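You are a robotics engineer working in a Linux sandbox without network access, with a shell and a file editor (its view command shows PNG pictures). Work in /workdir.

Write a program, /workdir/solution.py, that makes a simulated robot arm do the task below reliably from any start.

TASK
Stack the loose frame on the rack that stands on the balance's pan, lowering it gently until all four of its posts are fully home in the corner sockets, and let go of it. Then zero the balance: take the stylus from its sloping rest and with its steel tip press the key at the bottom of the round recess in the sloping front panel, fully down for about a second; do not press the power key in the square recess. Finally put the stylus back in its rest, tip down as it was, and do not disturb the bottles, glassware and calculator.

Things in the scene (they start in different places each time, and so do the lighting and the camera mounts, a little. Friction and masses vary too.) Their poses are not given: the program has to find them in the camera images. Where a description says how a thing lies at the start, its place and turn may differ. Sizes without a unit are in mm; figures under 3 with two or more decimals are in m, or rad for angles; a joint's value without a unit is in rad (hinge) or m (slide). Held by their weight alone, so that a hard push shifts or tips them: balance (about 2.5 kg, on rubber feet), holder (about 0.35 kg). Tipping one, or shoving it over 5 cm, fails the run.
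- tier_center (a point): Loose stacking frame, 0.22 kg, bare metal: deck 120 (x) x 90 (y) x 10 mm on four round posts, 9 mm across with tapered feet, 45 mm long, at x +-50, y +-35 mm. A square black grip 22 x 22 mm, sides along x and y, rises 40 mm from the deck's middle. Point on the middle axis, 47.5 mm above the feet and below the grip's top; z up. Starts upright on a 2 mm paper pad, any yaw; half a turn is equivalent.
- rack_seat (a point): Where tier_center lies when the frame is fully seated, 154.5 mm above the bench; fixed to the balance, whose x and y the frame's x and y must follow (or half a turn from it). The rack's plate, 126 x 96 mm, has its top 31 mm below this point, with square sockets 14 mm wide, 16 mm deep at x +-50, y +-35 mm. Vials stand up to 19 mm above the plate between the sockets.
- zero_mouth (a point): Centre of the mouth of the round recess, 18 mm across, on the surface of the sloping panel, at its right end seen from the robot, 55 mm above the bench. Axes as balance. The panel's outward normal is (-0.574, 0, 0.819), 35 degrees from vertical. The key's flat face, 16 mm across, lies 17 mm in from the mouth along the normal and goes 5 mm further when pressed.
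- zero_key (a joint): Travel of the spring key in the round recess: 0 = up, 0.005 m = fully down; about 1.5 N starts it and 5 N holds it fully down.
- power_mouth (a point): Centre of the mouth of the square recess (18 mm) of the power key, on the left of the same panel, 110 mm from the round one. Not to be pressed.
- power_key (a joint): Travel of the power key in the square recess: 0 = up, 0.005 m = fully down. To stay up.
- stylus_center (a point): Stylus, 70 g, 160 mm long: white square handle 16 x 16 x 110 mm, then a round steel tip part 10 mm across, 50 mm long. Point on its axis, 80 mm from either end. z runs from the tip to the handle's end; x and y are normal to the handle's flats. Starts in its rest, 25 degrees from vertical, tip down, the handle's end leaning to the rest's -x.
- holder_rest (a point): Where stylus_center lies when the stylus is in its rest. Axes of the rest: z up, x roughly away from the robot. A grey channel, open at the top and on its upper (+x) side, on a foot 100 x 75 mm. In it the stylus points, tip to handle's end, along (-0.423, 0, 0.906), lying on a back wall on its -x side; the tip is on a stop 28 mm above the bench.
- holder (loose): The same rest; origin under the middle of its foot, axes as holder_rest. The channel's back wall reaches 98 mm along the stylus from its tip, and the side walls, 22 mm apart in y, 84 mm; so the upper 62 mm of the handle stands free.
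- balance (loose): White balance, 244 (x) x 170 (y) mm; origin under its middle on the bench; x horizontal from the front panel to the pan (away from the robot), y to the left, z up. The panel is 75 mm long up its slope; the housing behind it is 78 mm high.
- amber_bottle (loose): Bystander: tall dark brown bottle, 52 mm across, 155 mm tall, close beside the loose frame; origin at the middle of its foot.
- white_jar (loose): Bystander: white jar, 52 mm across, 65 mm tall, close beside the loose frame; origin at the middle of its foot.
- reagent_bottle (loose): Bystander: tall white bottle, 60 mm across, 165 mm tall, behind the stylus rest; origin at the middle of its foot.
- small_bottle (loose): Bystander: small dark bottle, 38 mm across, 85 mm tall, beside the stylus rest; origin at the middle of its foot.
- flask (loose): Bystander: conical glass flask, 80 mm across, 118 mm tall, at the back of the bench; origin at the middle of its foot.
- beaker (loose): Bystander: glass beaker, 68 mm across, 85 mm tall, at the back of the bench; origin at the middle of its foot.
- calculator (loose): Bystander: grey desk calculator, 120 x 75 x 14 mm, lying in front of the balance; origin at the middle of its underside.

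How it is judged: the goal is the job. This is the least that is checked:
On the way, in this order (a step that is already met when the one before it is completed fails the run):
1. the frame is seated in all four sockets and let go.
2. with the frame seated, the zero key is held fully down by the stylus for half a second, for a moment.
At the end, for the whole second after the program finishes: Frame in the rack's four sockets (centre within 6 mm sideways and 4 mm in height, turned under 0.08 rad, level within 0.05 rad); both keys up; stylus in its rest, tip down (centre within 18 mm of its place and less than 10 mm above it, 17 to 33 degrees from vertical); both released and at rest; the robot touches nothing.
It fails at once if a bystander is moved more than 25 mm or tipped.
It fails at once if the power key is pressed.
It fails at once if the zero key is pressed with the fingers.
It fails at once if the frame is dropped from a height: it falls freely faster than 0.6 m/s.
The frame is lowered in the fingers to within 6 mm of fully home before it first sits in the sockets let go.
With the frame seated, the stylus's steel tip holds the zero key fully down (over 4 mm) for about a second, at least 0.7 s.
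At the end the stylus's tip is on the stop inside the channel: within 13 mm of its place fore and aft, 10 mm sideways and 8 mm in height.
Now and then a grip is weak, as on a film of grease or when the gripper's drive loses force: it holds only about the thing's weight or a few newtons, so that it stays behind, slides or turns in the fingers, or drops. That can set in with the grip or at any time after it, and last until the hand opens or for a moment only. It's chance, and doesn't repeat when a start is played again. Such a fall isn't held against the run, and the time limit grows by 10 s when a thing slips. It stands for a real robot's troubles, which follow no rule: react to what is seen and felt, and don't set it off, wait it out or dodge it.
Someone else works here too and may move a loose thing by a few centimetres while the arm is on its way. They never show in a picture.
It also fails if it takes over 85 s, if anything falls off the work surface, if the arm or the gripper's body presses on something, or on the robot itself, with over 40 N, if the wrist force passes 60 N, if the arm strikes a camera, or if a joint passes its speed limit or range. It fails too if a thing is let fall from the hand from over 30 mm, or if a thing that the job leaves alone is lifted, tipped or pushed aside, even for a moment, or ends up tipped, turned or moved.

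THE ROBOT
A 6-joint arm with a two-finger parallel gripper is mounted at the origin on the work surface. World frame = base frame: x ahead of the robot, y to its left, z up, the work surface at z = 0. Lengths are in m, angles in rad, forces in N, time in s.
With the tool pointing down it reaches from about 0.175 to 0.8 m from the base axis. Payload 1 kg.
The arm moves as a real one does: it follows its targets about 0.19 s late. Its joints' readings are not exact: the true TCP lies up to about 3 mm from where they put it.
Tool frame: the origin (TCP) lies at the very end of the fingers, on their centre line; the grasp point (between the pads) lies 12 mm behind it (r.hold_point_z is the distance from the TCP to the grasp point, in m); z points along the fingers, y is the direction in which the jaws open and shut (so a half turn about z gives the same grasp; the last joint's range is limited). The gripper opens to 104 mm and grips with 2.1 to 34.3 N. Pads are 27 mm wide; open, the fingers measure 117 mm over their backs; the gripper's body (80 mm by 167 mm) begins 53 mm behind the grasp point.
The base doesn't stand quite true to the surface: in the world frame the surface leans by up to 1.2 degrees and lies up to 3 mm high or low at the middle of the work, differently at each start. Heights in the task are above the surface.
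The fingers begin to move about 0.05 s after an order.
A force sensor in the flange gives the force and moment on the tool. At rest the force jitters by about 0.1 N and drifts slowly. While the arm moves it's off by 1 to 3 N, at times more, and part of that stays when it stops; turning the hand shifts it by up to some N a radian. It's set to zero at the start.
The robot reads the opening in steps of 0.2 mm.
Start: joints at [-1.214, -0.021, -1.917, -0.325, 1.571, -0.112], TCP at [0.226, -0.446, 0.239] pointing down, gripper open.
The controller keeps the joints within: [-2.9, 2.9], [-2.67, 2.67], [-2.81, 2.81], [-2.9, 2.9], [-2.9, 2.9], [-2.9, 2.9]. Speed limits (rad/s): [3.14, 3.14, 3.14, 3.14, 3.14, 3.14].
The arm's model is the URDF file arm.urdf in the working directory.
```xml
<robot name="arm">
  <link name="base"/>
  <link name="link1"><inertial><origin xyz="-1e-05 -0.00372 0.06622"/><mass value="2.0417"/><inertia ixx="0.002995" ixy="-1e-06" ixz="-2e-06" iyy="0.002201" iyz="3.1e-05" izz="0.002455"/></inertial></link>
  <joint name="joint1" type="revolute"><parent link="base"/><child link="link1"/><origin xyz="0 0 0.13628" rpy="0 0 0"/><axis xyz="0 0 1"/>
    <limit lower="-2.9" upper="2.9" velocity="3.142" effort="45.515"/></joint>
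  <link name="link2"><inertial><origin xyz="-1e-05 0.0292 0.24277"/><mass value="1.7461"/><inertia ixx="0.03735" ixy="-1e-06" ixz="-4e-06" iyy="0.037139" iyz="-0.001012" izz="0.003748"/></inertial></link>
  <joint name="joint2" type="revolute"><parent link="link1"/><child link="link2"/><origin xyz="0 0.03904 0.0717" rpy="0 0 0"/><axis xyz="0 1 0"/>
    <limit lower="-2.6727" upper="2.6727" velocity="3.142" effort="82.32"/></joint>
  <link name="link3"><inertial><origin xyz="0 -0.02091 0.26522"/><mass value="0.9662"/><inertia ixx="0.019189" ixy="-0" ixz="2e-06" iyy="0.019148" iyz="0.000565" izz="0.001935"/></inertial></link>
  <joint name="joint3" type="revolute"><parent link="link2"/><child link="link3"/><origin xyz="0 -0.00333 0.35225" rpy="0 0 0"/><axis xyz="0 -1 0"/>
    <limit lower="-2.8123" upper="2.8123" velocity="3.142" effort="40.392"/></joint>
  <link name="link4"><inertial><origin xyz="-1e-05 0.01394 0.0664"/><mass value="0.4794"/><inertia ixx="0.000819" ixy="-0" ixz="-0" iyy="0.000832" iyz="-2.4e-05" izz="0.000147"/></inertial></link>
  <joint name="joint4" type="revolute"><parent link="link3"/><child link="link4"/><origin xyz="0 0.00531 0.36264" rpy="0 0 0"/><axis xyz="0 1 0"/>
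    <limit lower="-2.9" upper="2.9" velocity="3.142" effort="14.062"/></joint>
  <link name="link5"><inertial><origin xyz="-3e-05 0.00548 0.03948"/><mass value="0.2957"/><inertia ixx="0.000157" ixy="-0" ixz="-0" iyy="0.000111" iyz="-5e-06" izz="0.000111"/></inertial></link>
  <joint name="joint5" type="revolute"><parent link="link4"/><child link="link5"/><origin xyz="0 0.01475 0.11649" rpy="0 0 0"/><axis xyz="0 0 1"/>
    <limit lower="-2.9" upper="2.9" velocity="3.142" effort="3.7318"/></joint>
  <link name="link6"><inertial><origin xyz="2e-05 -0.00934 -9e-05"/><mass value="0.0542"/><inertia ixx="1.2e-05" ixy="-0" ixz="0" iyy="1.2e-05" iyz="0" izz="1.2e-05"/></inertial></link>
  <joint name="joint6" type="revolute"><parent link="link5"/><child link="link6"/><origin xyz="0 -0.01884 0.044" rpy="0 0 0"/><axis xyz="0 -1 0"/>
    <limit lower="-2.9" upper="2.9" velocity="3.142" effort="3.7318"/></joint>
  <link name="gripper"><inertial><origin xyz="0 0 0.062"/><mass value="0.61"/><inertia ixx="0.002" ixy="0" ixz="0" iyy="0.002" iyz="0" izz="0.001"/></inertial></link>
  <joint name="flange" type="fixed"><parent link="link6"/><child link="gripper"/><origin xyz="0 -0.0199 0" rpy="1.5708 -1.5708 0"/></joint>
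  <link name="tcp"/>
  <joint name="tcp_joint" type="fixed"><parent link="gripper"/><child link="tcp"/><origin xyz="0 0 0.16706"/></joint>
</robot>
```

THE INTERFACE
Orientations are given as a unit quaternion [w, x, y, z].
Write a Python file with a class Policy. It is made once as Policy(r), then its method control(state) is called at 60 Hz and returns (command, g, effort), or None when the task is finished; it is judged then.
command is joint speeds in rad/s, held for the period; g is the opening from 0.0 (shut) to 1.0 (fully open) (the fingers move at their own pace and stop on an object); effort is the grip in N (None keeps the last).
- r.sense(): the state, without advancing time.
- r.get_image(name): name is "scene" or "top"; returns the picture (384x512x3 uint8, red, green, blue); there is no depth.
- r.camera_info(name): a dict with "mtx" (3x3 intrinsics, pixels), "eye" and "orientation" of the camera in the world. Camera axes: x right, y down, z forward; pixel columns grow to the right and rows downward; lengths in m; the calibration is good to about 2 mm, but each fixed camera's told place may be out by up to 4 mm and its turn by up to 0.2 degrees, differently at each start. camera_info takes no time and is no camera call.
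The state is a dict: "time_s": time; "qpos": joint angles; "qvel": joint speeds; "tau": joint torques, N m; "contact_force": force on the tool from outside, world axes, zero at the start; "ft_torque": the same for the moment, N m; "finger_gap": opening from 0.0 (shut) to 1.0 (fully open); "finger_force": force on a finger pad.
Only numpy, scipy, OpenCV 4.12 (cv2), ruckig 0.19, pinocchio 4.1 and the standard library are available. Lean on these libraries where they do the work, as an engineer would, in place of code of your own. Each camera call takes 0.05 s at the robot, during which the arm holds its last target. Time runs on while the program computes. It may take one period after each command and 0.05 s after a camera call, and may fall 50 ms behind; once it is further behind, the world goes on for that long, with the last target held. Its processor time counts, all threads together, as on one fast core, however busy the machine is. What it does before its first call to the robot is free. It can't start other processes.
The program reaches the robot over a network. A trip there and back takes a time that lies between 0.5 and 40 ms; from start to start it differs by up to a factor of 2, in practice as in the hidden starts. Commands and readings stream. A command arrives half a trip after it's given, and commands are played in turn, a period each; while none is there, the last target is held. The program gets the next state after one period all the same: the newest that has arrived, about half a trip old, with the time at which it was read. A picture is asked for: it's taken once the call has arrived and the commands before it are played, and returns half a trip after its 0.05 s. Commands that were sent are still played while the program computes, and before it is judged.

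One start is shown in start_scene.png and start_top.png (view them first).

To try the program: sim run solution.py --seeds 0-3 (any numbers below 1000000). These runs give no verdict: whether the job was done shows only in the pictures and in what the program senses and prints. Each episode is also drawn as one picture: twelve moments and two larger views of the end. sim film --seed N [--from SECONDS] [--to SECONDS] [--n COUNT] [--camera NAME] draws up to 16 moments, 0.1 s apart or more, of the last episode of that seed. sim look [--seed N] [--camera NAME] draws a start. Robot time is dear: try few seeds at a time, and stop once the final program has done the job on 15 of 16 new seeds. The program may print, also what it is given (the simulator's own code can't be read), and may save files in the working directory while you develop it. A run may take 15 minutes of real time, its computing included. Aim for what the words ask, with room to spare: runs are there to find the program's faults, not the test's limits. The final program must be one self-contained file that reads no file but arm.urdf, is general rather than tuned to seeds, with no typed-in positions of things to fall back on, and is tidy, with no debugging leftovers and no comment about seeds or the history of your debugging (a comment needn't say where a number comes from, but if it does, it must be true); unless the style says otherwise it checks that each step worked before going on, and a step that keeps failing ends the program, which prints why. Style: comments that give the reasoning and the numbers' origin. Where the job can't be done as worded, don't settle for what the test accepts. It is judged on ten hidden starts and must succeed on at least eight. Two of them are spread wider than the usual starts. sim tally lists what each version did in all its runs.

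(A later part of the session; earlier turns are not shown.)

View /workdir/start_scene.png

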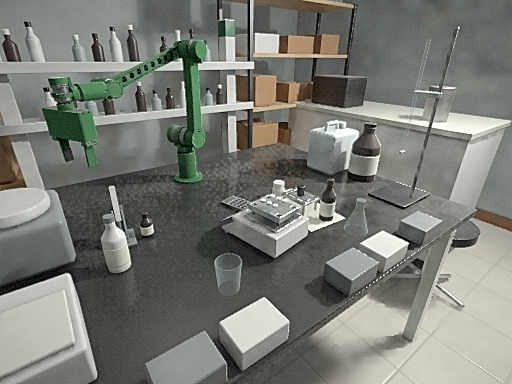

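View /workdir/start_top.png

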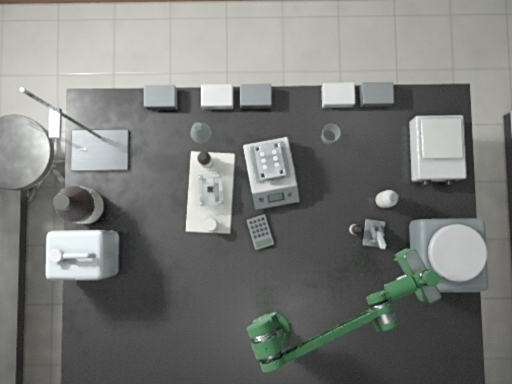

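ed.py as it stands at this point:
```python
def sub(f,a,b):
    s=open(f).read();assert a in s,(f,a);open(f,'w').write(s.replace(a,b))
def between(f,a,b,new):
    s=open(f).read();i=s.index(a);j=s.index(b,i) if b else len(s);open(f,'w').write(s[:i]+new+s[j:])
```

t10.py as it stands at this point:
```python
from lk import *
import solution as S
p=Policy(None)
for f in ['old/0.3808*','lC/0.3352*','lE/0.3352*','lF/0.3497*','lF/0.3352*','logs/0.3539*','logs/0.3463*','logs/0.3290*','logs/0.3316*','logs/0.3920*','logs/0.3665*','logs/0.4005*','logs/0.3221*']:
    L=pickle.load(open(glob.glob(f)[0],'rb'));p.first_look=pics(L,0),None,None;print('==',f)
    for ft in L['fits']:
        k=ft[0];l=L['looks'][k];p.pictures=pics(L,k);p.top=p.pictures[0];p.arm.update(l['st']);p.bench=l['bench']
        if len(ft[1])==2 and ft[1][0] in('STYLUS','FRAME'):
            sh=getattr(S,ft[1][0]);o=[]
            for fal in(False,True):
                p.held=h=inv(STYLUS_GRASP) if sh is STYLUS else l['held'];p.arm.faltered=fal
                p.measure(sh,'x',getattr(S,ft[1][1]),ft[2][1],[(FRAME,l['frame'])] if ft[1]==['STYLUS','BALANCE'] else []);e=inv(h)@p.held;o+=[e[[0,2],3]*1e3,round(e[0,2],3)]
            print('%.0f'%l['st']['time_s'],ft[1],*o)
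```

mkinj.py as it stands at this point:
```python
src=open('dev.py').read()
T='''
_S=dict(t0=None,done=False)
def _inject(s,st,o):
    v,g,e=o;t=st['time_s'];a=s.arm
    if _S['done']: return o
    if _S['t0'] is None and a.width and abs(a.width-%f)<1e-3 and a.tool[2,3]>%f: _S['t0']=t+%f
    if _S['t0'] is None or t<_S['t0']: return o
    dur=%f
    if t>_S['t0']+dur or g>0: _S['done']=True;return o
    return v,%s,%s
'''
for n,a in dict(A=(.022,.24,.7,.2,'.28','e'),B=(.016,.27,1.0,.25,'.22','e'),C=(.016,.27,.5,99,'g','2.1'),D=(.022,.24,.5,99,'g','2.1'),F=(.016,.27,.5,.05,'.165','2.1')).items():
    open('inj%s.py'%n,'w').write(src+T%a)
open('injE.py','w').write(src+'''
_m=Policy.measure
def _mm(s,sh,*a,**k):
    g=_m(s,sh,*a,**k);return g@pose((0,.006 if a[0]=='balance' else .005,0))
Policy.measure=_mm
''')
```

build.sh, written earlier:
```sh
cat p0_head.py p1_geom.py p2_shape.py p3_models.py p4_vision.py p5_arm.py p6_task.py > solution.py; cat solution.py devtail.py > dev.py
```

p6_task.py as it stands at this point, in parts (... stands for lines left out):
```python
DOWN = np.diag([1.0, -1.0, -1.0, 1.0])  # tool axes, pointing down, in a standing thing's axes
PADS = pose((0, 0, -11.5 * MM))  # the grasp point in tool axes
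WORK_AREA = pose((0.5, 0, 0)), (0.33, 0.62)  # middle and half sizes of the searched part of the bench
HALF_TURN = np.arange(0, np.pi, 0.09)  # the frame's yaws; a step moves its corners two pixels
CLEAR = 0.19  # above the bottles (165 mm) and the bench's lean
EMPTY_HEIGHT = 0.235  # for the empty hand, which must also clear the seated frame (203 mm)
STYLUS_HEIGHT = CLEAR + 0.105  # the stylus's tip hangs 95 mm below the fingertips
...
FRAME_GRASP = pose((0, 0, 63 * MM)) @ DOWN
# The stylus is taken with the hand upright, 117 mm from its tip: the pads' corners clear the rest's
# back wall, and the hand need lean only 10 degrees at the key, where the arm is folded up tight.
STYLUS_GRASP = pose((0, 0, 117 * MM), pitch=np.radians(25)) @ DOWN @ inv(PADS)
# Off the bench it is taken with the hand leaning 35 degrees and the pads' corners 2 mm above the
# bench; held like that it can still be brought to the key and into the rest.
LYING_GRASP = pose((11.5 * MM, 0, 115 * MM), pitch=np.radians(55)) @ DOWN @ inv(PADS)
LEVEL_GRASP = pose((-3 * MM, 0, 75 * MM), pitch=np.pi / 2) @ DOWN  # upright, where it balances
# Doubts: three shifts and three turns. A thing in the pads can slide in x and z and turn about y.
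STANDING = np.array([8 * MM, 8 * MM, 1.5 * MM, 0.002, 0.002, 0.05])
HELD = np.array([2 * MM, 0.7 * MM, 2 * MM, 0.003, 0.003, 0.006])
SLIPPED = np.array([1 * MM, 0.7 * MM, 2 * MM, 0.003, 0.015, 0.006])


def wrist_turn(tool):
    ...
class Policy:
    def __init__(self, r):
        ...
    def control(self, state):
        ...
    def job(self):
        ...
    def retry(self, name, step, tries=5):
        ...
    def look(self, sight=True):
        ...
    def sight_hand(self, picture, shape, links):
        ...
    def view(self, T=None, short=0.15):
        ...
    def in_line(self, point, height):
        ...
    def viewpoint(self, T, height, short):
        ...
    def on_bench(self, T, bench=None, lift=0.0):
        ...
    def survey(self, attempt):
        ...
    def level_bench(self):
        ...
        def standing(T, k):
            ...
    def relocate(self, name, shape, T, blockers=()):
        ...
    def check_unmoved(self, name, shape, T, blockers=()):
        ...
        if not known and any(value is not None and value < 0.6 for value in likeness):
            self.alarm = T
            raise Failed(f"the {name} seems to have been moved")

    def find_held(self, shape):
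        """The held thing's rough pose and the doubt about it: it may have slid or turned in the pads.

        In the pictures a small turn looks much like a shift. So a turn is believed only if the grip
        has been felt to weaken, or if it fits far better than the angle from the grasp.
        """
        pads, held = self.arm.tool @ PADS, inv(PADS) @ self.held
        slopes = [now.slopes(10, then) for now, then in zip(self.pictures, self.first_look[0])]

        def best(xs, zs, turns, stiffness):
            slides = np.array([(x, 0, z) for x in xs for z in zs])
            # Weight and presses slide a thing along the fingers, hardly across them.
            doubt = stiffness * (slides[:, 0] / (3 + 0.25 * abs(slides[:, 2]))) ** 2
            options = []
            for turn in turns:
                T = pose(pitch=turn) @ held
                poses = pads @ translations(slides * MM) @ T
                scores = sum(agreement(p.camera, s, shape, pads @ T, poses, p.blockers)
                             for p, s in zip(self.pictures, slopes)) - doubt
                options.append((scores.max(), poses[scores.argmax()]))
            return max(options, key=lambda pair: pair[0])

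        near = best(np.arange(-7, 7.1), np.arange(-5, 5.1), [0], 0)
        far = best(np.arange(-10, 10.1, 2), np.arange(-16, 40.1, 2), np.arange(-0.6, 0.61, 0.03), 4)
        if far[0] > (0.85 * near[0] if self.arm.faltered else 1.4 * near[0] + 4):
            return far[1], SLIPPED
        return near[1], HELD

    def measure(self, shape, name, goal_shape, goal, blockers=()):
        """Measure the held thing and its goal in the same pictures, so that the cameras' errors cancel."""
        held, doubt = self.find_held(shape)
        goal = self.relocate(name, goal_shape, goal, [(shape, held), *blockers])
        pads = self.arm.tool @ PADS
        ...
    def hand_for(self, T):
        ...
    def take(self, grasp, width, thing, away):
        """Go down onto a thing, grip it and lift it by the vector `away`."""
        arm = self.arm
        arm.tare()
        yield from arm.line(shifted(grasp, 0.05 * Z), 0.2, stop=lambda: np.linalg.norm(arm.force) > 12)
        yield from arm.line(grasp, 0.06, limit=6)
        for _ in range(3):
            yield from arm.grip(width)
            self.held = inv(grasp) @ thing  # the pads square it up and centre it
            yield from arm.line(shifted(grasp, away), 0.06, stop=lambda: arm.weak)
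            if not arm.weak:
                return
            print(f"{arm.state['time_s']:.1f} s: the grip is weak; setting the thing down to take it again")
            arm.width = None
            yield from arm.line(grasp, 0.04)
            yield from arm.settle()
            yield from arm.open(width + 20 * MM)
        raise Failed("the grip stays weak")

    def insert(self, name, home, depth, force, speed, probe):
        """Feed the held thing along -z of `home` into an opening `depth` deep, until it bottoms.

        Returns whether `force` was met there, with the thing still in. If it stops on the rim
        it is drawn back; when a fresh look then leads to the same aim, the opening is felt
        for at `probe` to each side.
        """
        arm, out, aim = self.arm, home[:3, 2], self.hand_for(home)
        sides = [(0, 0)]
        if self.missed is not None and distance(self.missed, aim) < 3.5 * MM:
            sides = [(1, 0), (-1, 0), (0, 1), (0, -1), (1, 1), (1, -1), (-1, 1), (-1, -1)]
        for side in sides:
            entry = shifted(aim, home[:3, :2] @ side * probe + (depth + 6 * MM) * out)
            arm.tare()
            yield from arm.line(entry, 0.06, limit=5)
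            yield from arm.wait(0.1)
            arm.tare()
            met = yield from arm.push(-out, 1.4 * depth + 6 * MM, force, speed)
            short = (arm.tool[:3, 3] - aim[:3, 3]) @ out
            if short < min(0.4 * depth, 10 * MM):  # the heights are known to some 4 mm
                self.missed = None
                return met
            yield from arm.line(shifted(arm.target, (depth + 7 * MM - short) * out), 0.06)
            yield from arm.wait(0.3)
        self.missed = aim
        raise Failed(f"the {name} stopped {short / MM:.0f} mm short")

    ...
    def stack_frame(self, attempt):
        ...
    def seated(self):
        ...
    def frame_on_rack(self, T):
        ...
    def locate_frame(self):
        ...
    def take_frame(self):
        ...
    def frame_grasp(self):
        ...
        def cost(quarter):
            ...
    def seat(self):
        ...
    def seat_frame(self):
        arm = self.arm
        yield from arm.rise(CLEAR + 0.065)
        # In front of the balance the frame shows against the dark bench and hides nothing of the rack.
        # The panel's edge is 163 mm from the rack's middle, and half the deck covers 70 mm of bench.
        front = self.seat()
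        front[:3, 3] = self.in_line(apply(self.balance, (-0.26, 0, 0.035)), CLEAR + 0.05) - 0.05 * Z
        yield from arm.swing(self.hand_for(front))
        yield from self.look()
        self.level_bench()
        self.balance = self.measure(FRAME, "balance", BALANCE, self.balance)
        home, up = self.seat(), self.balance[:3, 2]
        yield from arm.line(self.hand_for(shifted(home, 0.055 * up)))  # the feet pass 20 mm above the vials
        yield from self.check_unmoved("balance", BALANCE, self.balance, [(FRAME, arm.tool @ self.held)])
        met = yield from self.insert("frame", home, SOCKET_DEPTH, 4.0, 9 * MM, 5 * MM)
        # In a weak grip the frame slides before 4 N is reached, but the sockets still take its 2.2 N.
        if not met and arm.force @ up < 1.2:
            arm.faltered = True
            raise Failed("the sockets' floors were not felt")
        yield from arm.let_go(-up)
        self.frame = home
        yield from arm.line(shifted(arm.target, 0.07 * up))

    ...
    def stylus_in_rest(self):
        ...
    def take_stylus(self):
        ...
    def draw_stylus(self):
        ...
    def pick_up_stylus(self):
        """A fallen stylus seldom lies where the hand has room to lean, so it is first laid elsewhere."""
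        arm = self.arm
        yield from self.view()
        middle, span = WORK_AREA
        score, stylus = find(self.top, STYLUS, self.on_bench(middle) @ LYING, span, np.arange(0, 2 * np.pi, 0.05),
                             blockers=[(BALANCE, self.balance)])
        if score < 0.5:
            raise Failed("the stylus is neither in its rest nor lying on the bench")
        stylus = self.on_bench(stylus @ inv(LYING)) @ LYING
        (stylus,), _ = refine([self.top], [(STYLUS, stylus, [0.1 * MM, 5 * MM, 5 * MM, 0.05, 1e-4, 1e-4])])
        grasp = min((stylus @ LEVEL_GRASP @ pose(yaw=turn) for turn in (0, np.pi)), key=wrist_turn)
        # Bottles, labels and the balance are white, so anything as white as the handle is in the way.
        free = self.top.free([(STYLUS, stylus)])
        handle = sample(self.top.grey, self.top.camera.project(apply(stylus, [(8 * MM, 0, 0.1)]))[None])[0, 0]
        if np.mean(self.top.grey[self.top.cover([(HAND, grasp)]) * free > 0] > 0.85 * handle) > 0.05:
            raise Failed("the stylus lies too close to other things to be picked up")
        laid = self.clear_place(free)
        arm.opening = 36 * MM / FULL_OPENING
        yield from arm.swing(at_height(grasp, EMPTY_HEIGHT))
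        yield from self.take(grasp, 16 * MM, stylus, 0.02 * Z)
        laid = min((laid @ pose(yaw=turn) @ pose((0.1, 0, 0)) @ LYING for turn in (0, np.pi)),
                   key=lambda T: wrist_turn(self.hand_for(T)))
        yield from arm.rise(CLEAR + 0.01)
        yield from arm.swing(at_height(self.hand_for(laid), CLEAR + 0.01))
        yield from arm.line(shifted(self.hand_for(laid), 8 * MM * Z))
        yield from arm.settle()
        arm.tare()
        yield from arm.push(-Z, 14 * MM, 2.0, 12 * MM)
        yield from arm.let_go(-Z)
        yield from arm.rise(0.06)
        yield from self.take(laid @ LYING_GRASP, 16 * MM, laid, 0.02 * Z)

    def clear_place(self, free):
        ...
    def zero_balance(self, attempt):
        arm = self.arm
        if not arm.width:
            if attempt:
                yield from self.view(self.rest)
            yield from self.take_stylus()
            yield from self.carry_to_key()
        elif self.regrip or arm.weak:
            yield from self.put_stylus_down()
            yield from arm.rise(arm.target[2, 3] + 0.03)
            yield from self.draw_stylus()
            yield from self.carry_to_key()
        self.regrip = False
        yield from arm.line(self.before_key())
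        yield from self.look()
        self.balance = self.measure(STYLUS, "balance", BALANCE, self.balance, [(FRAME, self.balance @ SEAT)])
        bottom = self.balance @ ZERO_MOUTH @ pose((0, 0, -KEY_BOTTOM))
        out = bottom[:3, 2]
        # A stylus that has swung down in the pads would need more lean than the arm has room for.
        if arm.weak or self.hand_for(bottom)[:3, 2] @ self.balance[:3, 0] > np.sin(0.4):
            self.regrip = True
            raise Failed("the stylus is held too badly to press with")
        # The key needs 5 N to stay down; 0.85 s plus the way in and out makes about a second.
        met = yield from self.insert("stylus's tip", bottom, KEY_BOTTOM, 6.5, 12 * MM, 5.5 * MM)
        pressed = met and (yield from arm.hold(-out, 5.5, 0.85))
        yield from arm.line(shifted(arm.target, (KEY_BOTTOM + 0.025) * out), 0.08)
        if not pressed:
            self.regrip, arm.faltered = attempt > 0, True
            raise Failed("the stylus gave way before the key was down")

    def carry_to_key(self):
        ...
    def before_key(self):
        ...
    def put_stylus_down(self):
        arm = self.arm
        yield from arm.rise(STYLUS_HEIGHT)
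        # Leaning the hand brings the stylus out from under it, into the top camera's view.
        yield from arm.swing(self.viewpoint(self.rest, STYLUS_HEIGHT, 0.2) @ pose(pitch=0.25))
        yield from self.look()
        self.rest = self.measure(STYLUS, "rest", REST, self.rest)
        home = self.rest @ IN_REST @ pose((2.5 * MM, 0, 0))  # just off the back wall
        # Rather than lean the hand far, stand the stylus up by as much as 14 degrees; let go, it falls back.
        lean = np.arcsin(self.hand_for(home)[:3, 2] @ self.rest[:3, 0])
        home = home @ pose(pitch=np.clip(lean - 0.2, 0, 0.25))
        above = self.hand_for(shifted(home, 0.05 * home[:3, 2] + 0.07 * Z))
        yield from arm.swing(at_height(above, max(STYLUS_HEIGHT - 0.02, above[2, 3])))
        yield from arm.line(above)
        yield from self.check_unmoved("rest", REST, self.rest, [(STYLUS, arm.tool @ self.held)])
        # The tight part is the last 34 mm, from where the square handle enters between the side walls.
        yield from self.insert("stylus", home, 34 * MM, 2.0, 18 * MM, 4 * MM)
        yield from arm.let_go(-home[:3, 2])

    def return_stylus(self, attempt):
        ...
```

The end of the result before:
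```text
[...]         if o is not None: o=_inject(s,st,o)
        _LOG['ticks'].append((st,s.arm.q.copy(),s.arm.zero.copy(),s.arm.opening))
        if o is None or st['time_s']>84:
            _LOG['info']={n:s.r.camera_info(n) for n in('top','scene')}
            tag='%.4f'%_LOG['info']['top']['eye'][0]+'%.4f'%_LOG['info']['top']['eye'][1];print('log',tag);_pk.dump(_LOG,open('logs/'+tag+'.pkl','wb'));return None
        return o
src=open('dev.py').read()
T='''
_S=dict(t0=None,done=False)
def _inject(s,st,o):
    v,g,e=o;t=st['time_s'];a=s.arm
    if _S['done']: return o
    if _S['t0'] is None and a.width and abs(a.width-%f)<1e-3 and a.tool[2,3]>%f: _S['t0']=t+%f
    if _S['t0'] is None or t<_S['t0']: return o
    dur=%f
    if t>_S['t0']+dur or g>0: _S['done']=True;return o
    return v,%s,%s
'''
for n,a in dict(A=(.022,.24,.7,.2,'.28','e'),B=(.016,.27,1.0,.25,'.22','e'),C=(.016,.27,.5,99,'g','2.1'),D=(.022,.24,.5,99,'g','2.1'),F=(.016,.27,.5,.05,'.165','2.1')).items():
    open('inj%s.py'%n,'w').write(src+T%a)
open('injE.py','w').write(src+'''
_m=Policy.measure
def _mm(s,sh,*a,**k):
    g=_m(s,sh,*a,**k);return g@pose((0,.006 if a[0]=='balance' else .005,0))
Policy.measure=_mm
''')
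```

```bash
cd /workdir && cat > e1.py <<'E'
from ed import *
sub('p6_task.py','''        In the pictures a small turn looks much like a shift. So a turn is believed only if the grip
        has been felt to weaken, or if it fits far better than the angle from the grasp.
''','''        In the pictures a small turn looks much like a shift. So a turn is believed only if it fits far
        better than the angle from the grasp, or if the grip has been felt to weaken and the turn is
        one that the thing's weight can have made: towards hanging straight down.
''')
sub('p6_task.py','''        near = best(np.arange(-7, 7.1), np.arange(-5, 5.1), [0], 0)
        far = best(np.arange(-10, 10.1, 2), np.arange(-16, 40.1, 2), np.arange(-0.6, 0.61, 0.03), 4)
        if far[0] > (0.85 * near[0] if self.arm.faltered else 1.4 * near[0] + 4):
            return far[1], SLIPPED
        return near[1], HELD
''','''        wide = np.arange(-10, 10.1, 2), np.arange(-16, 40.1, 2)
        score, T = best(np.arange(-7, 7.1), np.arange(-5, 5.1), [0], 0)
        doubt = HELD
        if self.arm.faltered:
            hanging = -np.arctan(held[0, 2] / held[2, 2])
            sagged = best(*wide, np.linspace(0, hanging, 1 + round(abs(hanging) / 0.03)), 4)
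            if sagged[0] > 0.85 * score:
                (score, T), doubt = max(sagged[0], score), sagged[1], SLIPPED
        turned = best(*wide, np.arange(-0.6, 0.61, 0.03), 4)
        return (turned[1], SLIPPED) if turned[0] > 1.4 * score + 4 else (T, doubt)
'''.replace("(score, T), doubt = max","score, T, doubt = max"))
E
python3 e1.py && sh build.sh && python3 t10.py
```

```text
== old/0.3808*
12 ['FRAME', 'BALANCE'] [-1.35 -0.68] 0.0 [-0.66 -0.48] 0.001
18 ['FRAME', 'BALANCE'] [ 0.84 -0.15] 0.0 [-0.19 -0.11] 0.004
41 ['STYLUS', 'BALANCE'] [ 0.22 -0.75] -0.0 [ 0.47 -0.15] -0.003
49 ['STYLUS', 'BALANCE'] [-1.89  7.58] -0.0 [-0.41  9.22] 0.001
57 ['STYLUS', 'REST'] [-4.11  8.37] -0.0 [-44.6   21.15] 0.422
== lC/0.3352*
11 ['FRAME', 'BALANCE'] [-0.24  0.84] -0.0 [-0.03  0.48] -0.001
29 ['STYLUS', 'BALANCE'] [-2.02 -4.8 ] 0.0 [-2.72 -5.19] 0.001
32 ['STYLUS', 'REST'] [-2.9  -0.68] -0.0 [-1.05 -1.17] 0.003
51 ['STYLUS', 'BALANCE'] [-8.91 -1.79] 0.0 [-14.3   -2.36] 0.09
55 ['STYLUS', 'BALANCE'] [-8.86 -1.64] 0.0 [-15.81  -2.29] 0.12
64 ['STYLUS', 'REST'] [-7.98  1.29] 0.0 [-19.11   2.7 ] 0.17
== lE/0.3352*
11 ['FRAME', 'BALANCE'] [-0.24  0.78] -0.0 [-0.11  1.09] 0.0
19 ['FRAME', 'BALANCE'] [ 0.24 -0.25] 0.0 [-0.09 -0.25] 0.001
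44 ['STYLUS', 'BALANCE'] [-7.42 -2.21] 0.0 [-10.64  -2.56] 0.06
48 ['STYLUS', 'BALANCE'] [-7.08 -2.57] 0.0 [-11.19  -3.59] 0.06
64 ['STYLUS', 'BALANCE'] [-8.13 -1.81] -0.0 [-11.54  -3.73] 0.062
79 ['STYLUS', 'BALANCE'] [-8.55 -1.73] 0.0 [-14.58  -3.45] 0.089
== lF/0.3497*
11 ['FRAME', 'BALANCE'] [-4.07 -1.16] 0.0 [-4.2 -1.6] 0.006
28 ['STYLUS', 'BALANCE'] [-1.    0.07] -0.0 [-19.08 -25.93] 0.026
32 ['STYLUS', 'BALANCE'] [-29.17 -28.91] 0.061 [-28.98 -28.94] 0.059
41 ['STYLUS', 'REST'] [-35.32 -25.74] 0.176 [-33.1  -25.47] 0.142
== lF/0.3352*
11 ['FRAME', 'BALANCE'] [-0.41  0.88] -0.0 [-0.21  1.18] 0.0
29 ['STYLUS', 'BALANCE'] [-13.74 -28.74] 0.002 [-13.74 -28.74] 0.002
38 ['STYLUS', 'REST'] [-0.97 -5.35] -0.0 [-12.83 -23.44] -0.001
== logs/0.3539*
12 ['FRAME', 'BALANCE'] [2.59 0.19] 0.0 [2.05 0.18] 0.001
17 ['FRAME', 'BALANCE'] [0.8  0.32] -0.0 [ 0.51 -0.11] -0.005
35 ['STYLUS', 'BALANCE'] [-6.99 -2.58] -0.0 [-10.41  -2.88] 0.059
44 ['STYLUS', 'REST'] [-6.87 -2.63] 0.0 [-8.01 -2.82] 0.034
== logs/0.3463*
11 ['FRAME', 'BALANCE'] [0.95 0.07] -0.0 [0.48 0.12] -0.003
28 ['STYLUS', 'BALANCE'] [-3.59 -2.67] 0.0 [-3.57 -2.7 ] 0.001
37 ['STYLUS', 'REST'] [-2.33  0.2 ] -0.0 [-1.79  3.58] 0.03
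== logs/0.3290*
12 ['FRAME', 'BALANCE'] [1.17 3.05] 0.0 [1.51 3.1 ] 0.001
29 ['STYLUS', 'BALANCE'] [-0.93  0.01] -0.0 [-2.71  0.31] 0.026
37 ['STYLUS', 'REST'] [1.53 2.16] 0.0 [-0.3   2.34] 0.03
== logs/0.3316*
11 ['FRAME', 'BALANCE'] [ 0.49 -1.12] 0.0 [ 0.01 -1.48] 0.003
29 ['STYLUS', 'BALANCE'] [-4.24 -0.11] -0.0 [-5.85 -0.59] 0.028
37 ['STYLUS', 'REST'] [-6.61 -0.35] -0.0 [-4.93 -0.22] 0.001
== logs/0.3920*
10 ['FRAME', 'BALANCE'] [-0.4  -0.57] -0.0 [-0.14 -0.25] -0.001
15 ['FRAME', 'BALANCE'] [0.11 1.25] 0.0 [0.2  1.24] 0.0
34 ['STYLUS', 'BALANCE'] [0.99 1.25] 0.0 [0.48 1.37] 0.001
43 ['STYLUS', 'REST'] [2.05 0.56] 0.0 [1.99 0.52] 0.003
== logs/0.3665*
12 ['FRAME', 'BALANCE'] [0.29 2.61] 0.0 [-0.11  2.92] 0.001
30 ['STYLUS', 'BALANCE'] [2.1  0.58] 0.0 [2.12 0.48] 0.002
38 ['STYLUS', 'REST'] [2.28 3.76] 0.0 [2.37 4.42] -0.0
== logs/0.4005*
12 ['FRAME', 'BALANCE'] [0.46 1.53] -0.0 [0.25 1.89] -0.0
30 ['STYLUS', 'BALANCE'] [0.91 0.74] 0.0 [-2.05  2.55] 0.029
38 ['STYLUS', 'REST'] [-0.66  2.65] -0.0 [-0.61  5.27] 0.028
== logs/0.3221*
11 ['FRAME', 'BALANCE'] [-2.08 -2.61] 0.0 [-2.32 -2.99] 0.004
15 ['FRAME', 'BALANCE'] [-0.59  2.22] 0.0 [-0.15  1.89] 0.001
33 ['STYLUS', 'BALANCE'] [ 0.68 -1.3 ] -0.0 [ 0.01 -1.61] -0.004
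41 ['STYLUS', 'REST'] [-1.83 -1.29] 0.0 [-1.42 -1.52] 0.003
```

```bash
cd /workdir && cat > e1.py <<'E'
from ed import *
sub('p6_task.py','''for p, s in zip(self.pictures, slopes)) - doubt
''','''for p, s in zip(self.pictures, slopes)) - doubt - 30 * turn ** 2
''')
E
python3 e1.py && sh build.sh && python3 t10.py | grep -A7 -E '3808|lC|lF'
```

```text
== old/0.3808*
12 ['FRAME', 'BALANCE'] [-1.35 -0.68] 0.0 [-0.66 -0.48] 0.001
18 ['FRAME', 'BALANCE'] [ 0.84 -0.15] 0.0 [-0.19 -0.11] 0.004
41 ['STYLUS', 'BALANCE'] [ 0.22 -0.75] -0.0 [ 0.47 -0.15] -0.003
49 ['STYLUS', 'BALANCE'] [-1.89  7.58] -0.0 [-0.41  9.22] 0.001
57 ['STYLUS', 'REST'] [-4.11  8.37] -0.0 [-15.96  12.52] 0.145
== lC/0.3352*
11 ['FRAME', 'BALANCE'] [-0.24  0.84] -0.0 [-0.03  0.48] -0.001
29 ['STYLUS', 'BALANCE'] [-2.02 -4.8 ] 0.0 [-2.72 -5.19] 0.001
32 ['STYLUS', 'REST'] [-2.9  -0.68] -0.0 [-1.05 -1.17] 0.003
51 ['STYLUS', 'BALANCE'] [-8.91 -1.79] 0.0 [-14.3   -2.36] 0.09
55 ['STYLUS', 'BALANCE'] [-8.86 -1.64] 0.0 [-15.81  -2.29] 0.12
64 ['STYLUS', 'REST'] [-7.98  1.29] 0.0 [-19.11   2.7 ] 0.17
== lE/0.3352*
--
== lF/0.3497*
11 ['FRAME', 'BALANCE'] [-4.07 -1.16] 0.0 [-4.2 -1.6] 0.006
28 ['STYLUS', 'BALANCE'] [-1.    0.07] -0.0 [-19.08 -25.93] 0.026
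32 ['STYLUS', 'BALANCE'] [-29.17 -28.91] 0.061 [-28.98 -28.94] 0.059
41 ['STYLUS', 'REST'] [-33.5  -25.46] 0.145 [-33.1  -25.47] 0.142
== lF/0.3352*
11 ['FRAME', 'BALANCE'] [-0.41  0.88] -0.0 [-0.21  1.18] 0.0
29 ['STYLUS', 'BALANCE'] [-13.74 -28.74] 0.002 [-13.74 -28.74] 0.002
38 ['STYLUS', 'REST'] [-0.97 -5.35] -0.0 [-12.83 -23.44] -0.001
== logs/0.3539*
12 ['FRAME', 'BALANCE'] [2.59 0.19] 0.0 [2.05 0.18] 0.001
17 ['FRAME', 'BALANCE'] [0.8  0.32] -0.0 [ 0.51 -0.11] -0.005
35 ['STYLUS', 'BALANCE'] [-6.99 -2.58] -0.0 [-10.41  -2.88] 0.059
```

```bash
cd /workdir && cat > e1.py <<'E'
from ed import *
sub('p6_task.py','''            # Weight and presses slide a thing along the fingers, hardly across them.
''','''            # Weight and presses slide a thing along the fingers, hardly across them; big turns are rare.
''')
E
python3 e1.py && sh build.sh && python3 mkinj.py && mkdir -p keep && mv logs/* keep/; for v in B E; do sim run inj$v.py --seeds 14-15 > o$v.txt 2>&1; rm -rf l$v; mkdir l$v; mv logs/* l$v/; cat o$v.txt; done
```

```text
seed 14: ran (62.54 s, 3.27 s of it while the program computed)
  peaks (forces smoothed over 0.04 s; joint_speed as a share of its limit): {'wrist_N': 17.55, 'joint_speed': 0.58}
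  printed:
    27.7 s, zeroing the balance: it slipped out of the fingers
    35.2 s, zeroing the balance: the hand met something on its way
    44.0 s, zeroing the balance: the hand met something on its way
    52.6 s, zeroing the balance: the hand met something on its way
    61.1 s, zeroing the balance: the hand met something on its way
    Stopped: zeroing the balance failed 5 times, the last time because the hand met something on its way
    log 0.34970.0283
seed 15: ran (72.95 s, 2.45 s of it while the program computed)
  peaks (forces smoothed over 0.04 s; joint_speed as a share of its limit): {'wrist_N': 8.41, 'joint_speed': 0.48}
  printed:
    27.9 s, zeroing the balance: it slipped out of the fingers
    Done: frame seated, balance zeroed, stylus in its rest.
    log 0.3352-0.0084
seed 14 drawn, picture: /workdir/pics/film_70_14.png
seed 15 drawn, picture: /workdir/pics/film_70_15.png
2 run
seed 14: ran (85.44 s, 2.68 s of it while the program computed)
  peaks (forces smoothed over 0.04 s; joint_speed as a share of its limit): {'wrist_N': 15.21, 'joint_speed': 0.58}
  printed:
    16.2 s, stacking the frame: the frame stopped 17 mm short
    45.0 s, zeroing the balance: the stylus's tip stopped 22 mm short
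    67.1 s, putting the stylus back: the stylus stopped 37 mm short
    75.9 s, putting the stylus back: the hand met something on its way
    log 0.34970.0283
seed 15: ran (85.44 s, 2.62 s of it while the program computed)
  peaks (forces smoothed over 0.04 s; joint_speed as a share of its limit): {'wrist_N': 20.58, 'joint_speed': 0.44}
  printed:
    16.8 s, stacking the frame: the frame stopped 16 mm short
    40.2 s: the grip is weak; setting the thing down to take it again
    48.6 s, zeroing the balance: the stylus's tip stopped 23 mm short
    70.7 s, putting the stylus back: the stylus stopped 37 mm short
    79.9 s, putting the stylus back: the hand met something on its way
    log 0.3352-0.0084
seed 14 drawn, picture: /workdir/pics/film_72_14.png
seed 15 drawn, picture: /workdir/pics/film_72_15.png
2 run
```

View /workdir/pics/film_70_14.png

```bash
cd /workdir && cat evs.py lk.py; python3 - <<'E'
import pickle
for f in ['lB/0.34970.0283.pkl','lE/0.34970.0283.pkl']:
    L=pickle.load(open(f,'rb'));print(f)
    for e in L['ev']:
        if float(e.split()[0])>(27 if 'lB' in f else 55) and 'sight' not in e and float(e.split()[0])<(46 if 'lB' in f else 86):print(e[:260])
E
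```

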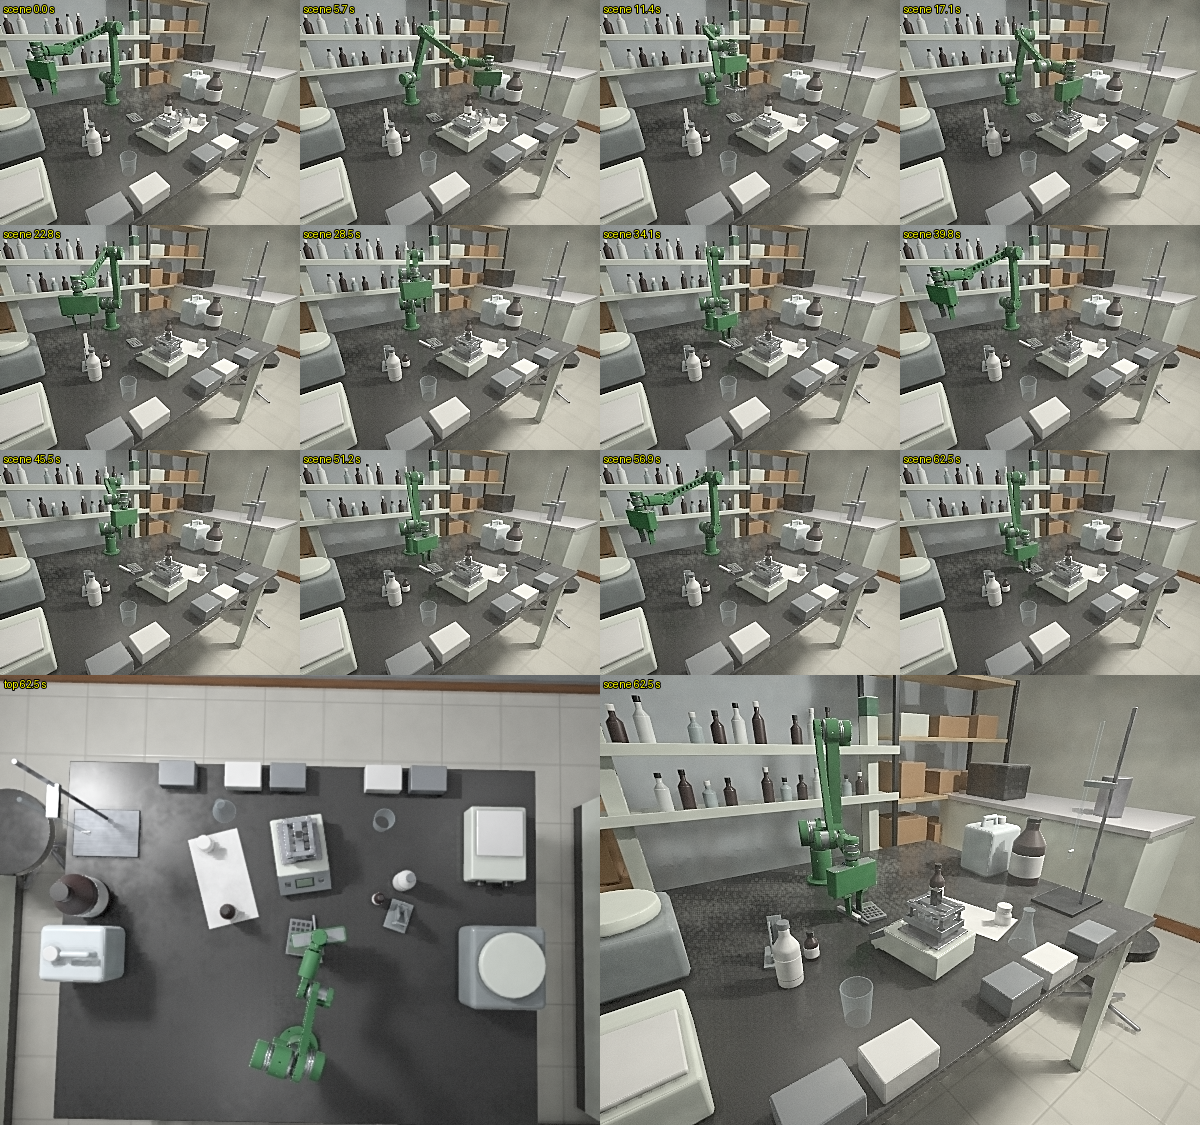

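```text
import pickle,sys,re
seed=None
for l in open(sys.argv[1]):
    m=re.match(r'seed (\d+):',l)
    if m: seed=m[1]
    if l.strip().startswith('log '):
        tag=l.split()[1];print('== seed',seed,tag)
        for e in pickle.load(open('logs/'+tag+'.pkl','rb'))['ev']:
            if re.search(sys.argv[2],e): print(e)
import sys,glob,os,pickle
from solution import *
from common import save,tile
np.set_printoptions(precision=2,suppress=True,linewidth=200)
def load(tag):
    return pickle.load(open(sorted(glob.glob('logs/*%s*.pkl'%tag),key=os.path.getmtime)[-1],'rb'))
A=Arm()
def pics(L,k):
    l=L['looks'][k];A.update(l['st']);a,b=A.bodies();P=[]
    for n,T in zip(('top','scene'),l['T']):
        c=Camera(L['info'][n]);c.T=T;P.append(Picture(c,l['im'][n],a+b))
    return P
def draw(p,rgb,items,centre,w,size=480):
    c=p.camera.project(np.asarray(centre)).round();s=size/(2*w+1)
    im=cv2.resize(cv2.getRectSubPix(rgb.astype(np.float32),(2*w+1,2*w+1),tuple(c)),(size,size),interpolation=cv2.INTER_CUBIC)
    for sh,T in items:
        rows,pts=sh.outline(T,p.camera.eye,p.blockers)
        for u in (p.camera.project(pts)-c+w+.5)*s-.5: cv2.circle(im,tuple((u*16).round().astype(int).tolist()),12,(255,0,0),-1,8,4)
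    return im
def trace(L,t0,t1,step=4):
    for st,q,z,o in L['ticks'][::step]:
        if t0<=st['time_s']<=t1:
            T=A.forward(st['qpos']);print('%.2f'%st['time_s'],T[:3,3]*1e3,(A.forward(q)-T)[:3,3]*1e3,st['contact_force']-z,st['ft_torque'],'%.1f %.1f'%(st['finger_gap']*104,st['finger_force']))
if __name__=='__main__':
    L=load(sys.argv[1])
    if sys.argv[2]=='t': trace(L,*map(float,sys.argv[3:5]),*map(int,sys.argv[5:]))
    else:
        out=[]
        for k in map(int,sys.argv[2:]):
            P=pics(L,k);it=[(globals()[n],T) for f in L['fits'] if f[0]==k for n,T in zip(f[1],f[2])]
            for p,n in zip(P,('top','scene')): out.append(draw(p,L['looks'][k]['im'][n],it,A.tool[:3,3]+[.04,0,-.06],50))
        save('a.png',tile(out,4))
lB/0.34970.0283.pkl
29.34 look 7
29.34 find 0.7027 [ 440.2 -328.9    1.3   -5.2   -3.2 -312.9] moved [0. 0.]
29.34 fit REST [ 440.2 -328.8    1.3   -5.2   -3.2 -311.8] q[0.91 0.34]
31.01 look 8
31.01 find 0.6949 [  434.    -39.      7.5 -1812.3 -1564.7  2012.3] moved [-66. -39.]
31.01 fit STYLUS [  434.4   -37.9     7.6 -1618.  -1564.7  1812.3] q[0.77]
38.17 look 9
38.17 find 0.7076 [ 440.2 -328.8    1.3   -5.2   -3.2 -311.8] moved [0. 0.]
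38.17 fit REST [ 440.5 -329.     1.3   -5.2   -3.2 -311.2] q[0.92 0.34]
39.79 look 10
39.79 find 0.6981 [  434.    -42.      7.5 -1812.3 -1564.7  1967.3] moved [-66. -42.]
39.79 fit STYLUS [  434.4   -39.3     7.6 -1629.3 -1564.7  1812.3] q[0.8]
lE/0.34970.0283.pkl
57.49 < push True tool [ 498.6  -72.8  122.3 3133.5 -175.   163. ] F [-4.5961 -0.147   5.1022] gap 15.8095 33.9978
57.49 short stylus's tip -0.317
57.49 > hold
58.34 < hold True tool [ 498.7  -72.8  122.3 3133.  -174.9  163.2] F [-6.1362  0.3442  6.8083] gap 15.8095 34.0045
61.71 look 11
61.71 rough [0.3 0.  5.4 0.  0.  0. ] 
61.71 find 0.7161 [ 440.2 -329.1    1.1   -5.2   -3.1 -313.4] moved [0. 0.]
61.71 fit STYLUS [ 359.2 -182.4  217.8   -0.5 -686.3 -470.1] q[0.76 0.77] REST [ 440.4 -329.8    0.8   -5.2   -3.1 -313.4] q[0.91 0.34]
61.71 held [ 1.   0.5  4.1  0.8 -0.   0.5]
64.29 look 12
64.29   like None
64.29   like 0.9923
66.21 > push
66.56 < push True tool [ 403.  -312.5  155.8 3134.    -3.5 -313.9] F [-1.0688  0.7927  2.1246] gap 15.8095 33.9943
69.94 look 13
69.94 rough [-0.1  0.   2.2  0.   0.   0. ] 
69.94 find 0.7437 [ 442.  -331.     1.1   -5.2   -3.1 -313.4] moved [ 0. -6.]
69.94 fit STYLUS [ 359.9 -179.3  219.    -0.8 -686.2 -461.7] q[0.77 0.75] REST [ 441.9 -330.2    0.9   -5.2   -3.1 -314.9] q[0.92 0.35]
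69.94 held [ 0.5  0.4  1.2  0.5 -0.   0.3]
72.54 look 14
72.54   like None
72.54   like 0.9918
74.44 > push
74.72 < push True tool [ 407.5 -314.2  157.2 3133.6   -3.6 -315.7] F [-1.105   1.2106  2.2934] gap 15.8095 33.9943
78.76 look 15
78.76 rough [-0.8 -0.  -1.8  0.   0.   0. ] 
78.76 find 0.7383 [ 446.4 -331.5    1.1   -5.2   -3.1 -339.9] moved [ 3. -6.]
78.76 fit STYLUS [ 361.8 -179.8  216.4   -0.6 -686.1 -461.3] q[0.76 0.75] REST [ 447.1 -332.4    0.9   -5.    -3.3 -352.9] q[0.92 0.37]
78.76 held [-1.   0.3 -2.4  0.6  0.1  0.4]
81.35 look 16
81.35   like None
81.35   like 0.9884
83.27 > push
83.67 < push True tool [ 410.4 -314.3  156.2 3133.5   -3.3 -353.6] F [-1.1644  0.33    1.8585] gap 15.8095 34.0
```

```bash
cd /workdir && cat > e1.py <<'E'
from ed import *
f='p6_task.py'
sub(f,'''        (stylus,), _ = refine([self.top], [(STYLUS, stylus, [0.1 * MM, 5 * MM, 5 * MM, 0.05, 1e-4, 1e-4])])
''','''        (stylus,), _ = refine([self.top], [(STYLUS, stylus, [0.1 * MM, 5 * MM, 5 * MM, 0.05, 1e-4, 1e-4])])
        # It may lie on the calculator, or lean on it; the scene camera tells how high and how steep.
        scene, centre = self.pictures[1], stylus @ pose(0.08 * Z)
        poses = np.array([pose(self.in_line(centre[:3, 3], centre[2, 3] + lift) - centre[:3, 3])
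                          @ centre @ pose(pitch=slope) @ pose(-0.08 * Z)
                          for lift in np.arange(0, 21, 2) * MM for slope in np.arange(-5, 6) * 0.035])
        slopes = scene.slopes(10, self.first_look[0][1])
        stylus = poses[agreement(scene.camera, slopes, STYLUS, stylus, poses, scene.blockers).argmax()]
''')
sub(f,'''    def insert(self, name, home, depth, force, speed, probe):''','''    def insert(self, name, home, depth, force, speed, probes):''')
sub(f,'''        for at `probe` to each side.''','''        for at the sideways offsets `probes`.''')
between(f,'''        sides = [(0, 0)]''','''            arm.tare()
            yield from arm.line(entry''','''        again = self.missed is not None and distance(self.missed, aim) < 3.5 * MM
        for side in probes if again else [(0, 0)]:
            entry = shifted(aim, home[:3, :2] @ side + (depth + 6 * MM) * out)
''')
sub(f,"SOCKET_DEPTH, 4.0, 9 * MM, 5 * MM)","SOCKET_DEPTH, 4.0, 9 * MM, 5 * MM * AROUND)")
sub(f,"6.5, 12 * MM, 5.5 * MM)","6.5, 12 * MM, 5.5 * MM * AROUND)")
sub(f,"2.0, 18 * MM, 4 * MM)","2.0, 18 * MM, 3.5 * MM * ACROSS)")
sub(f,'''# Doubts: three''','''# Where to feel for an opening that was missed, in steps a little wider than its clearance.
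ACROSS = np.array([(0, 1), (0, -1)])
AROUND = np.array([*ACROSS, (1, 0), (-1, 0), (1, 1), (1, -1), (-1, 1), (-1, -1)])
# Doubts: three''')
E
cat ed.py; python3 e1.py && sh build.sh && grep -n -A22 "def insert" p6_task.py; cp lE/* logs/; python3 - <<'E'
import pickle,numpy as np
for f in ['lE/0.3352-0.0084.pkl','lE/0.34970.0283.pkl','lB/0.3352-0.0084.pkl']:
    L=pickle.load(open(f,'rb'));print(f)
    F=np.array([np.linalg.norm(t[0]['contact_force']) for t in L['ticks']]);T=np.array([t[0]['time_s'] for t in L['ticks']])
    print(sorted(set(T[F>12].round(0))),F.max(),T[F.argmax()])
    for e in L['ev']:
        if '< push' in e or 'short' in e:print(e[:200])
E
```

```text
def sub(f,a,b):
    s=open(f).read();assert a in s,(f,a);open(f,'w').write(s.replace(a,b))
def between(f,a,b,new):
    s=open(f).read();i=s.index(a);j=s.index(b,i) if b else len(s);open(f,'w').write(s[:i]+new+s[j:])
246:    def insert(self, name, home, depth, force, speed, probes):
247-        """Feed the held thing along -z of `home` into an opening `depth` deep, until it bottoms.
248-
249-        Returns whether `force` was met there, with the thing still in. If it stops on the rim
250-        it is drawn back; when a fresh look then leads to the same aim, the opening is felt
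251-        for at the sideways offsets `probes`.
252-        """
253-        arm, out, aim = self.arm, home[:3, 2], self.hand_for(home)
254-        again = self.missed is not None and distance(self.missed, aim) < 3.5 * MM
255-        for side in probes if again else [(0, 0)]:
256-            entry = shifted(aim, home[:3, :2] @ side + (depth + 6 * MM) * out)
257-            arm.tare()
258-            yield from arm.line(entry, 0.06, limit=5)
259-            yield from arm.wait(0.1)
260-            arm.tare()
261-            met = yield from arm.push(-out, 1.4 * depth + 6 * MM, force, speed)
262-            short = (arm.tool[:3, 3] - aim[:3, 3]) @ out
263-            if short < min(0.4 * depth, 10 * MM):  # the heights are known to some 4 mm
264-                self.missed = None
265-                return met
266-            yield from arm.line(shifted(arm.target, (depth + 7 * MM - short) * out), 0.06)
267-            yield from arm.wait(0.3)
268-        self.missed = aim
lE/0.3352-0.0084.pkl
[np.float64(48.0), np.float64(52.0), np.float64(53.0), np.float64(54.0), np.float64(55.0), np.float64(56.0)] 24.477517457144447 56.3667
16.18 < push True tool [  643.8    86.4   183.4 -3129.9    -0.3  -200.9] F [-1.0962  0.2215  4.0531] gap 21.9048 33.9663
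24.21 < push True tool [  648.4    86.    183.6 -3129.1    -0.5  -201. ] F [-0.9325 -0.3042  4.1617] gap 21.9048 33.9634
26.54 < push True tool [  638.5    88.    183.5 -3129.5    -0.4  -200.8] F [-1.319  -0.117   4.3218] gap 21.9048 33.9657
28.79 < push True tool [  644.4    91.9   183.7 -3129.5    -0.1  -200.4] F [-0.6454 -0.3442  4.1183] gap 21.9048 33.9657
33.16 < push True tool [  642.4    82.2   167.5 -3129.5     0.1  -201.2] F [-0.8444 -0.4913  4.0526] gap 21.9048 33.9661
33.16 short frame 1.2428
48.02 < push True tool [  436.6    73.2   135.4 -3129.8  -171.6  -203.4] F [-4.9386  0.4367  5.4828] gap 15.8095 33.9991
52.30 < push True tool [  440.8    72.3   138.6 -3129.   -171.6  -206.1] F [-4.9579  0.0504  5.2499] gap 15.8095 33.9969
54.30 < push True tool [  431.     74.4   131.7 -3130.   -170.1  -204.1] F [-6.1852  0.6449  5.8528] gap 15.8095 33.9978
56.27 < push True tool [  437.4    78.9   135.5 -3129.8  -171.7  -203.1] F [-5.4277  0.9145  6.4748] gap 15.8095 34.0039
60.53 < push True tool [  447.4    65.3   117.3 -3129.6  -171.6  -203.3] F [-5.1888 -0.0088  5.6157] gap 15.8095 33.9998
60.53 short stylus's tip 0.9476
70.18 < push True tool [  558.3  -313.2   144.9 -3133.4     0.1   251.4] F [-1.142   0.8253  2.1106] gap 15.8095 34.0001
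78.74 < push True tool [  560.8  -309.8   146.8 -3133.2    -0.3   253.6] F [-0.7933  0.3338  2.1722] gap 15.8095 34.0
lE/0.34970.0283.pkl
[np.float64(49.0), np.float64(51.0), np.float64(53.0)] 15.7410494226426 53.2583
15.60 < push True tool [ 667.    19.2  187.6 3130.7   -4.2  165.6] F [-0.733  -0.3638  4.0744] gap 22.0952 33.6767
23.51 < push True tool [ 662.2   18.1  187.5 3130.9   -4.2  165.7] F [-0.9492  0.008   4.2697] gap 22.0952 33.6761
25.94 < push True tool [ 672.    19.7  187.6 3130.9   -4.2  165. ] F [-0.6871  0.2946  4.2318] gap 22.0952 33.6682
30.81 < push True tool [ 668.    11.9  171.7 3135.2   -3.9  166.3] F [-0.633   0.0928  4.0119] gap 22.0952 33.6662
30.81 short frame 0.6784
44.42 < push True tool [ 485.8  -69.6  140.1 3132.5 -175.1  165.3] F [-5.0006  0.6015  4.9107] gap 15.8095 34.0028
48.86 < push True tool [ 490.   -68.7  143.5 3132.1 -175.2  164.3] F [-5.5799  0.2902  5.9378] gap 15.8095 34.003
51.02 < push True tool [ 480.8  -70.2  136.8 3132.5 -174.6  164.7] F [-6.1974  0.252   5.3333] gap 15.8095 34.0031
53.14 < push True tool [ 484.6  -64.   140.2 3132.3 -175.1  165.1] F [-5.5255  0.0572  5.9876] gap 15.8095 34.0058
57.49 < push True tool [ 498.6  -72.8  122.3 3133.5 -175.   163. ] F [-4.5961 -0.147   5.1022] gap 15.8095 33.9978
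57.49 short stylus's tip -0.317
66.56 < push True tool [ 403.  -312.5  155.8 3134.    -3.5 -313.9] F [-1.0688  0.7927  2.1246] gap 15.8095 33.9943
74.72 < push True tool [ 407.5 -314.2  157.2 3133.6   -3.6 -315.7] F [-1.105   1.2106  2.2934] gap 15.8095 33.9943
83.67 < push True tool [ 410.4 -314.3  156.2 3133.5   -3.3 -353.6] F [-1.1644  0.33    1.8585] gap 15.8095 34.0
lB/0.3352-0.0084.pkl
[] 11.369525093750758 56.2417
18.07 < push True tool [  642.6    80.9   167.5 -3129.7    -0.1  -198.7] F [-1.0956  0.1652  4.1931] gap 21.9048 33.962
18.07 short frame 0.6182
42.08 < push True tool [  317.2  -292.     -4.3 -3133.8    -7.2   765.2] F [-1.1201  1.0515  3.0548] gap 15.8095 33.953
55.86 < push True tool [  448.6    64.8   122.4 -3128.    353.5  -196.2] F [-3.2325 -0.0799  6.1112] gap 15.8095 33.9905
55.86 short stylus's tip 0.3587
68.08 < push True tool [  577.2  -314.    120.1 -3125.6   522.8   259. ] F [-1.1209 -0.3691  2.0241] gap 15.8095 33.9817
68.08 short stylus 3.5495
```

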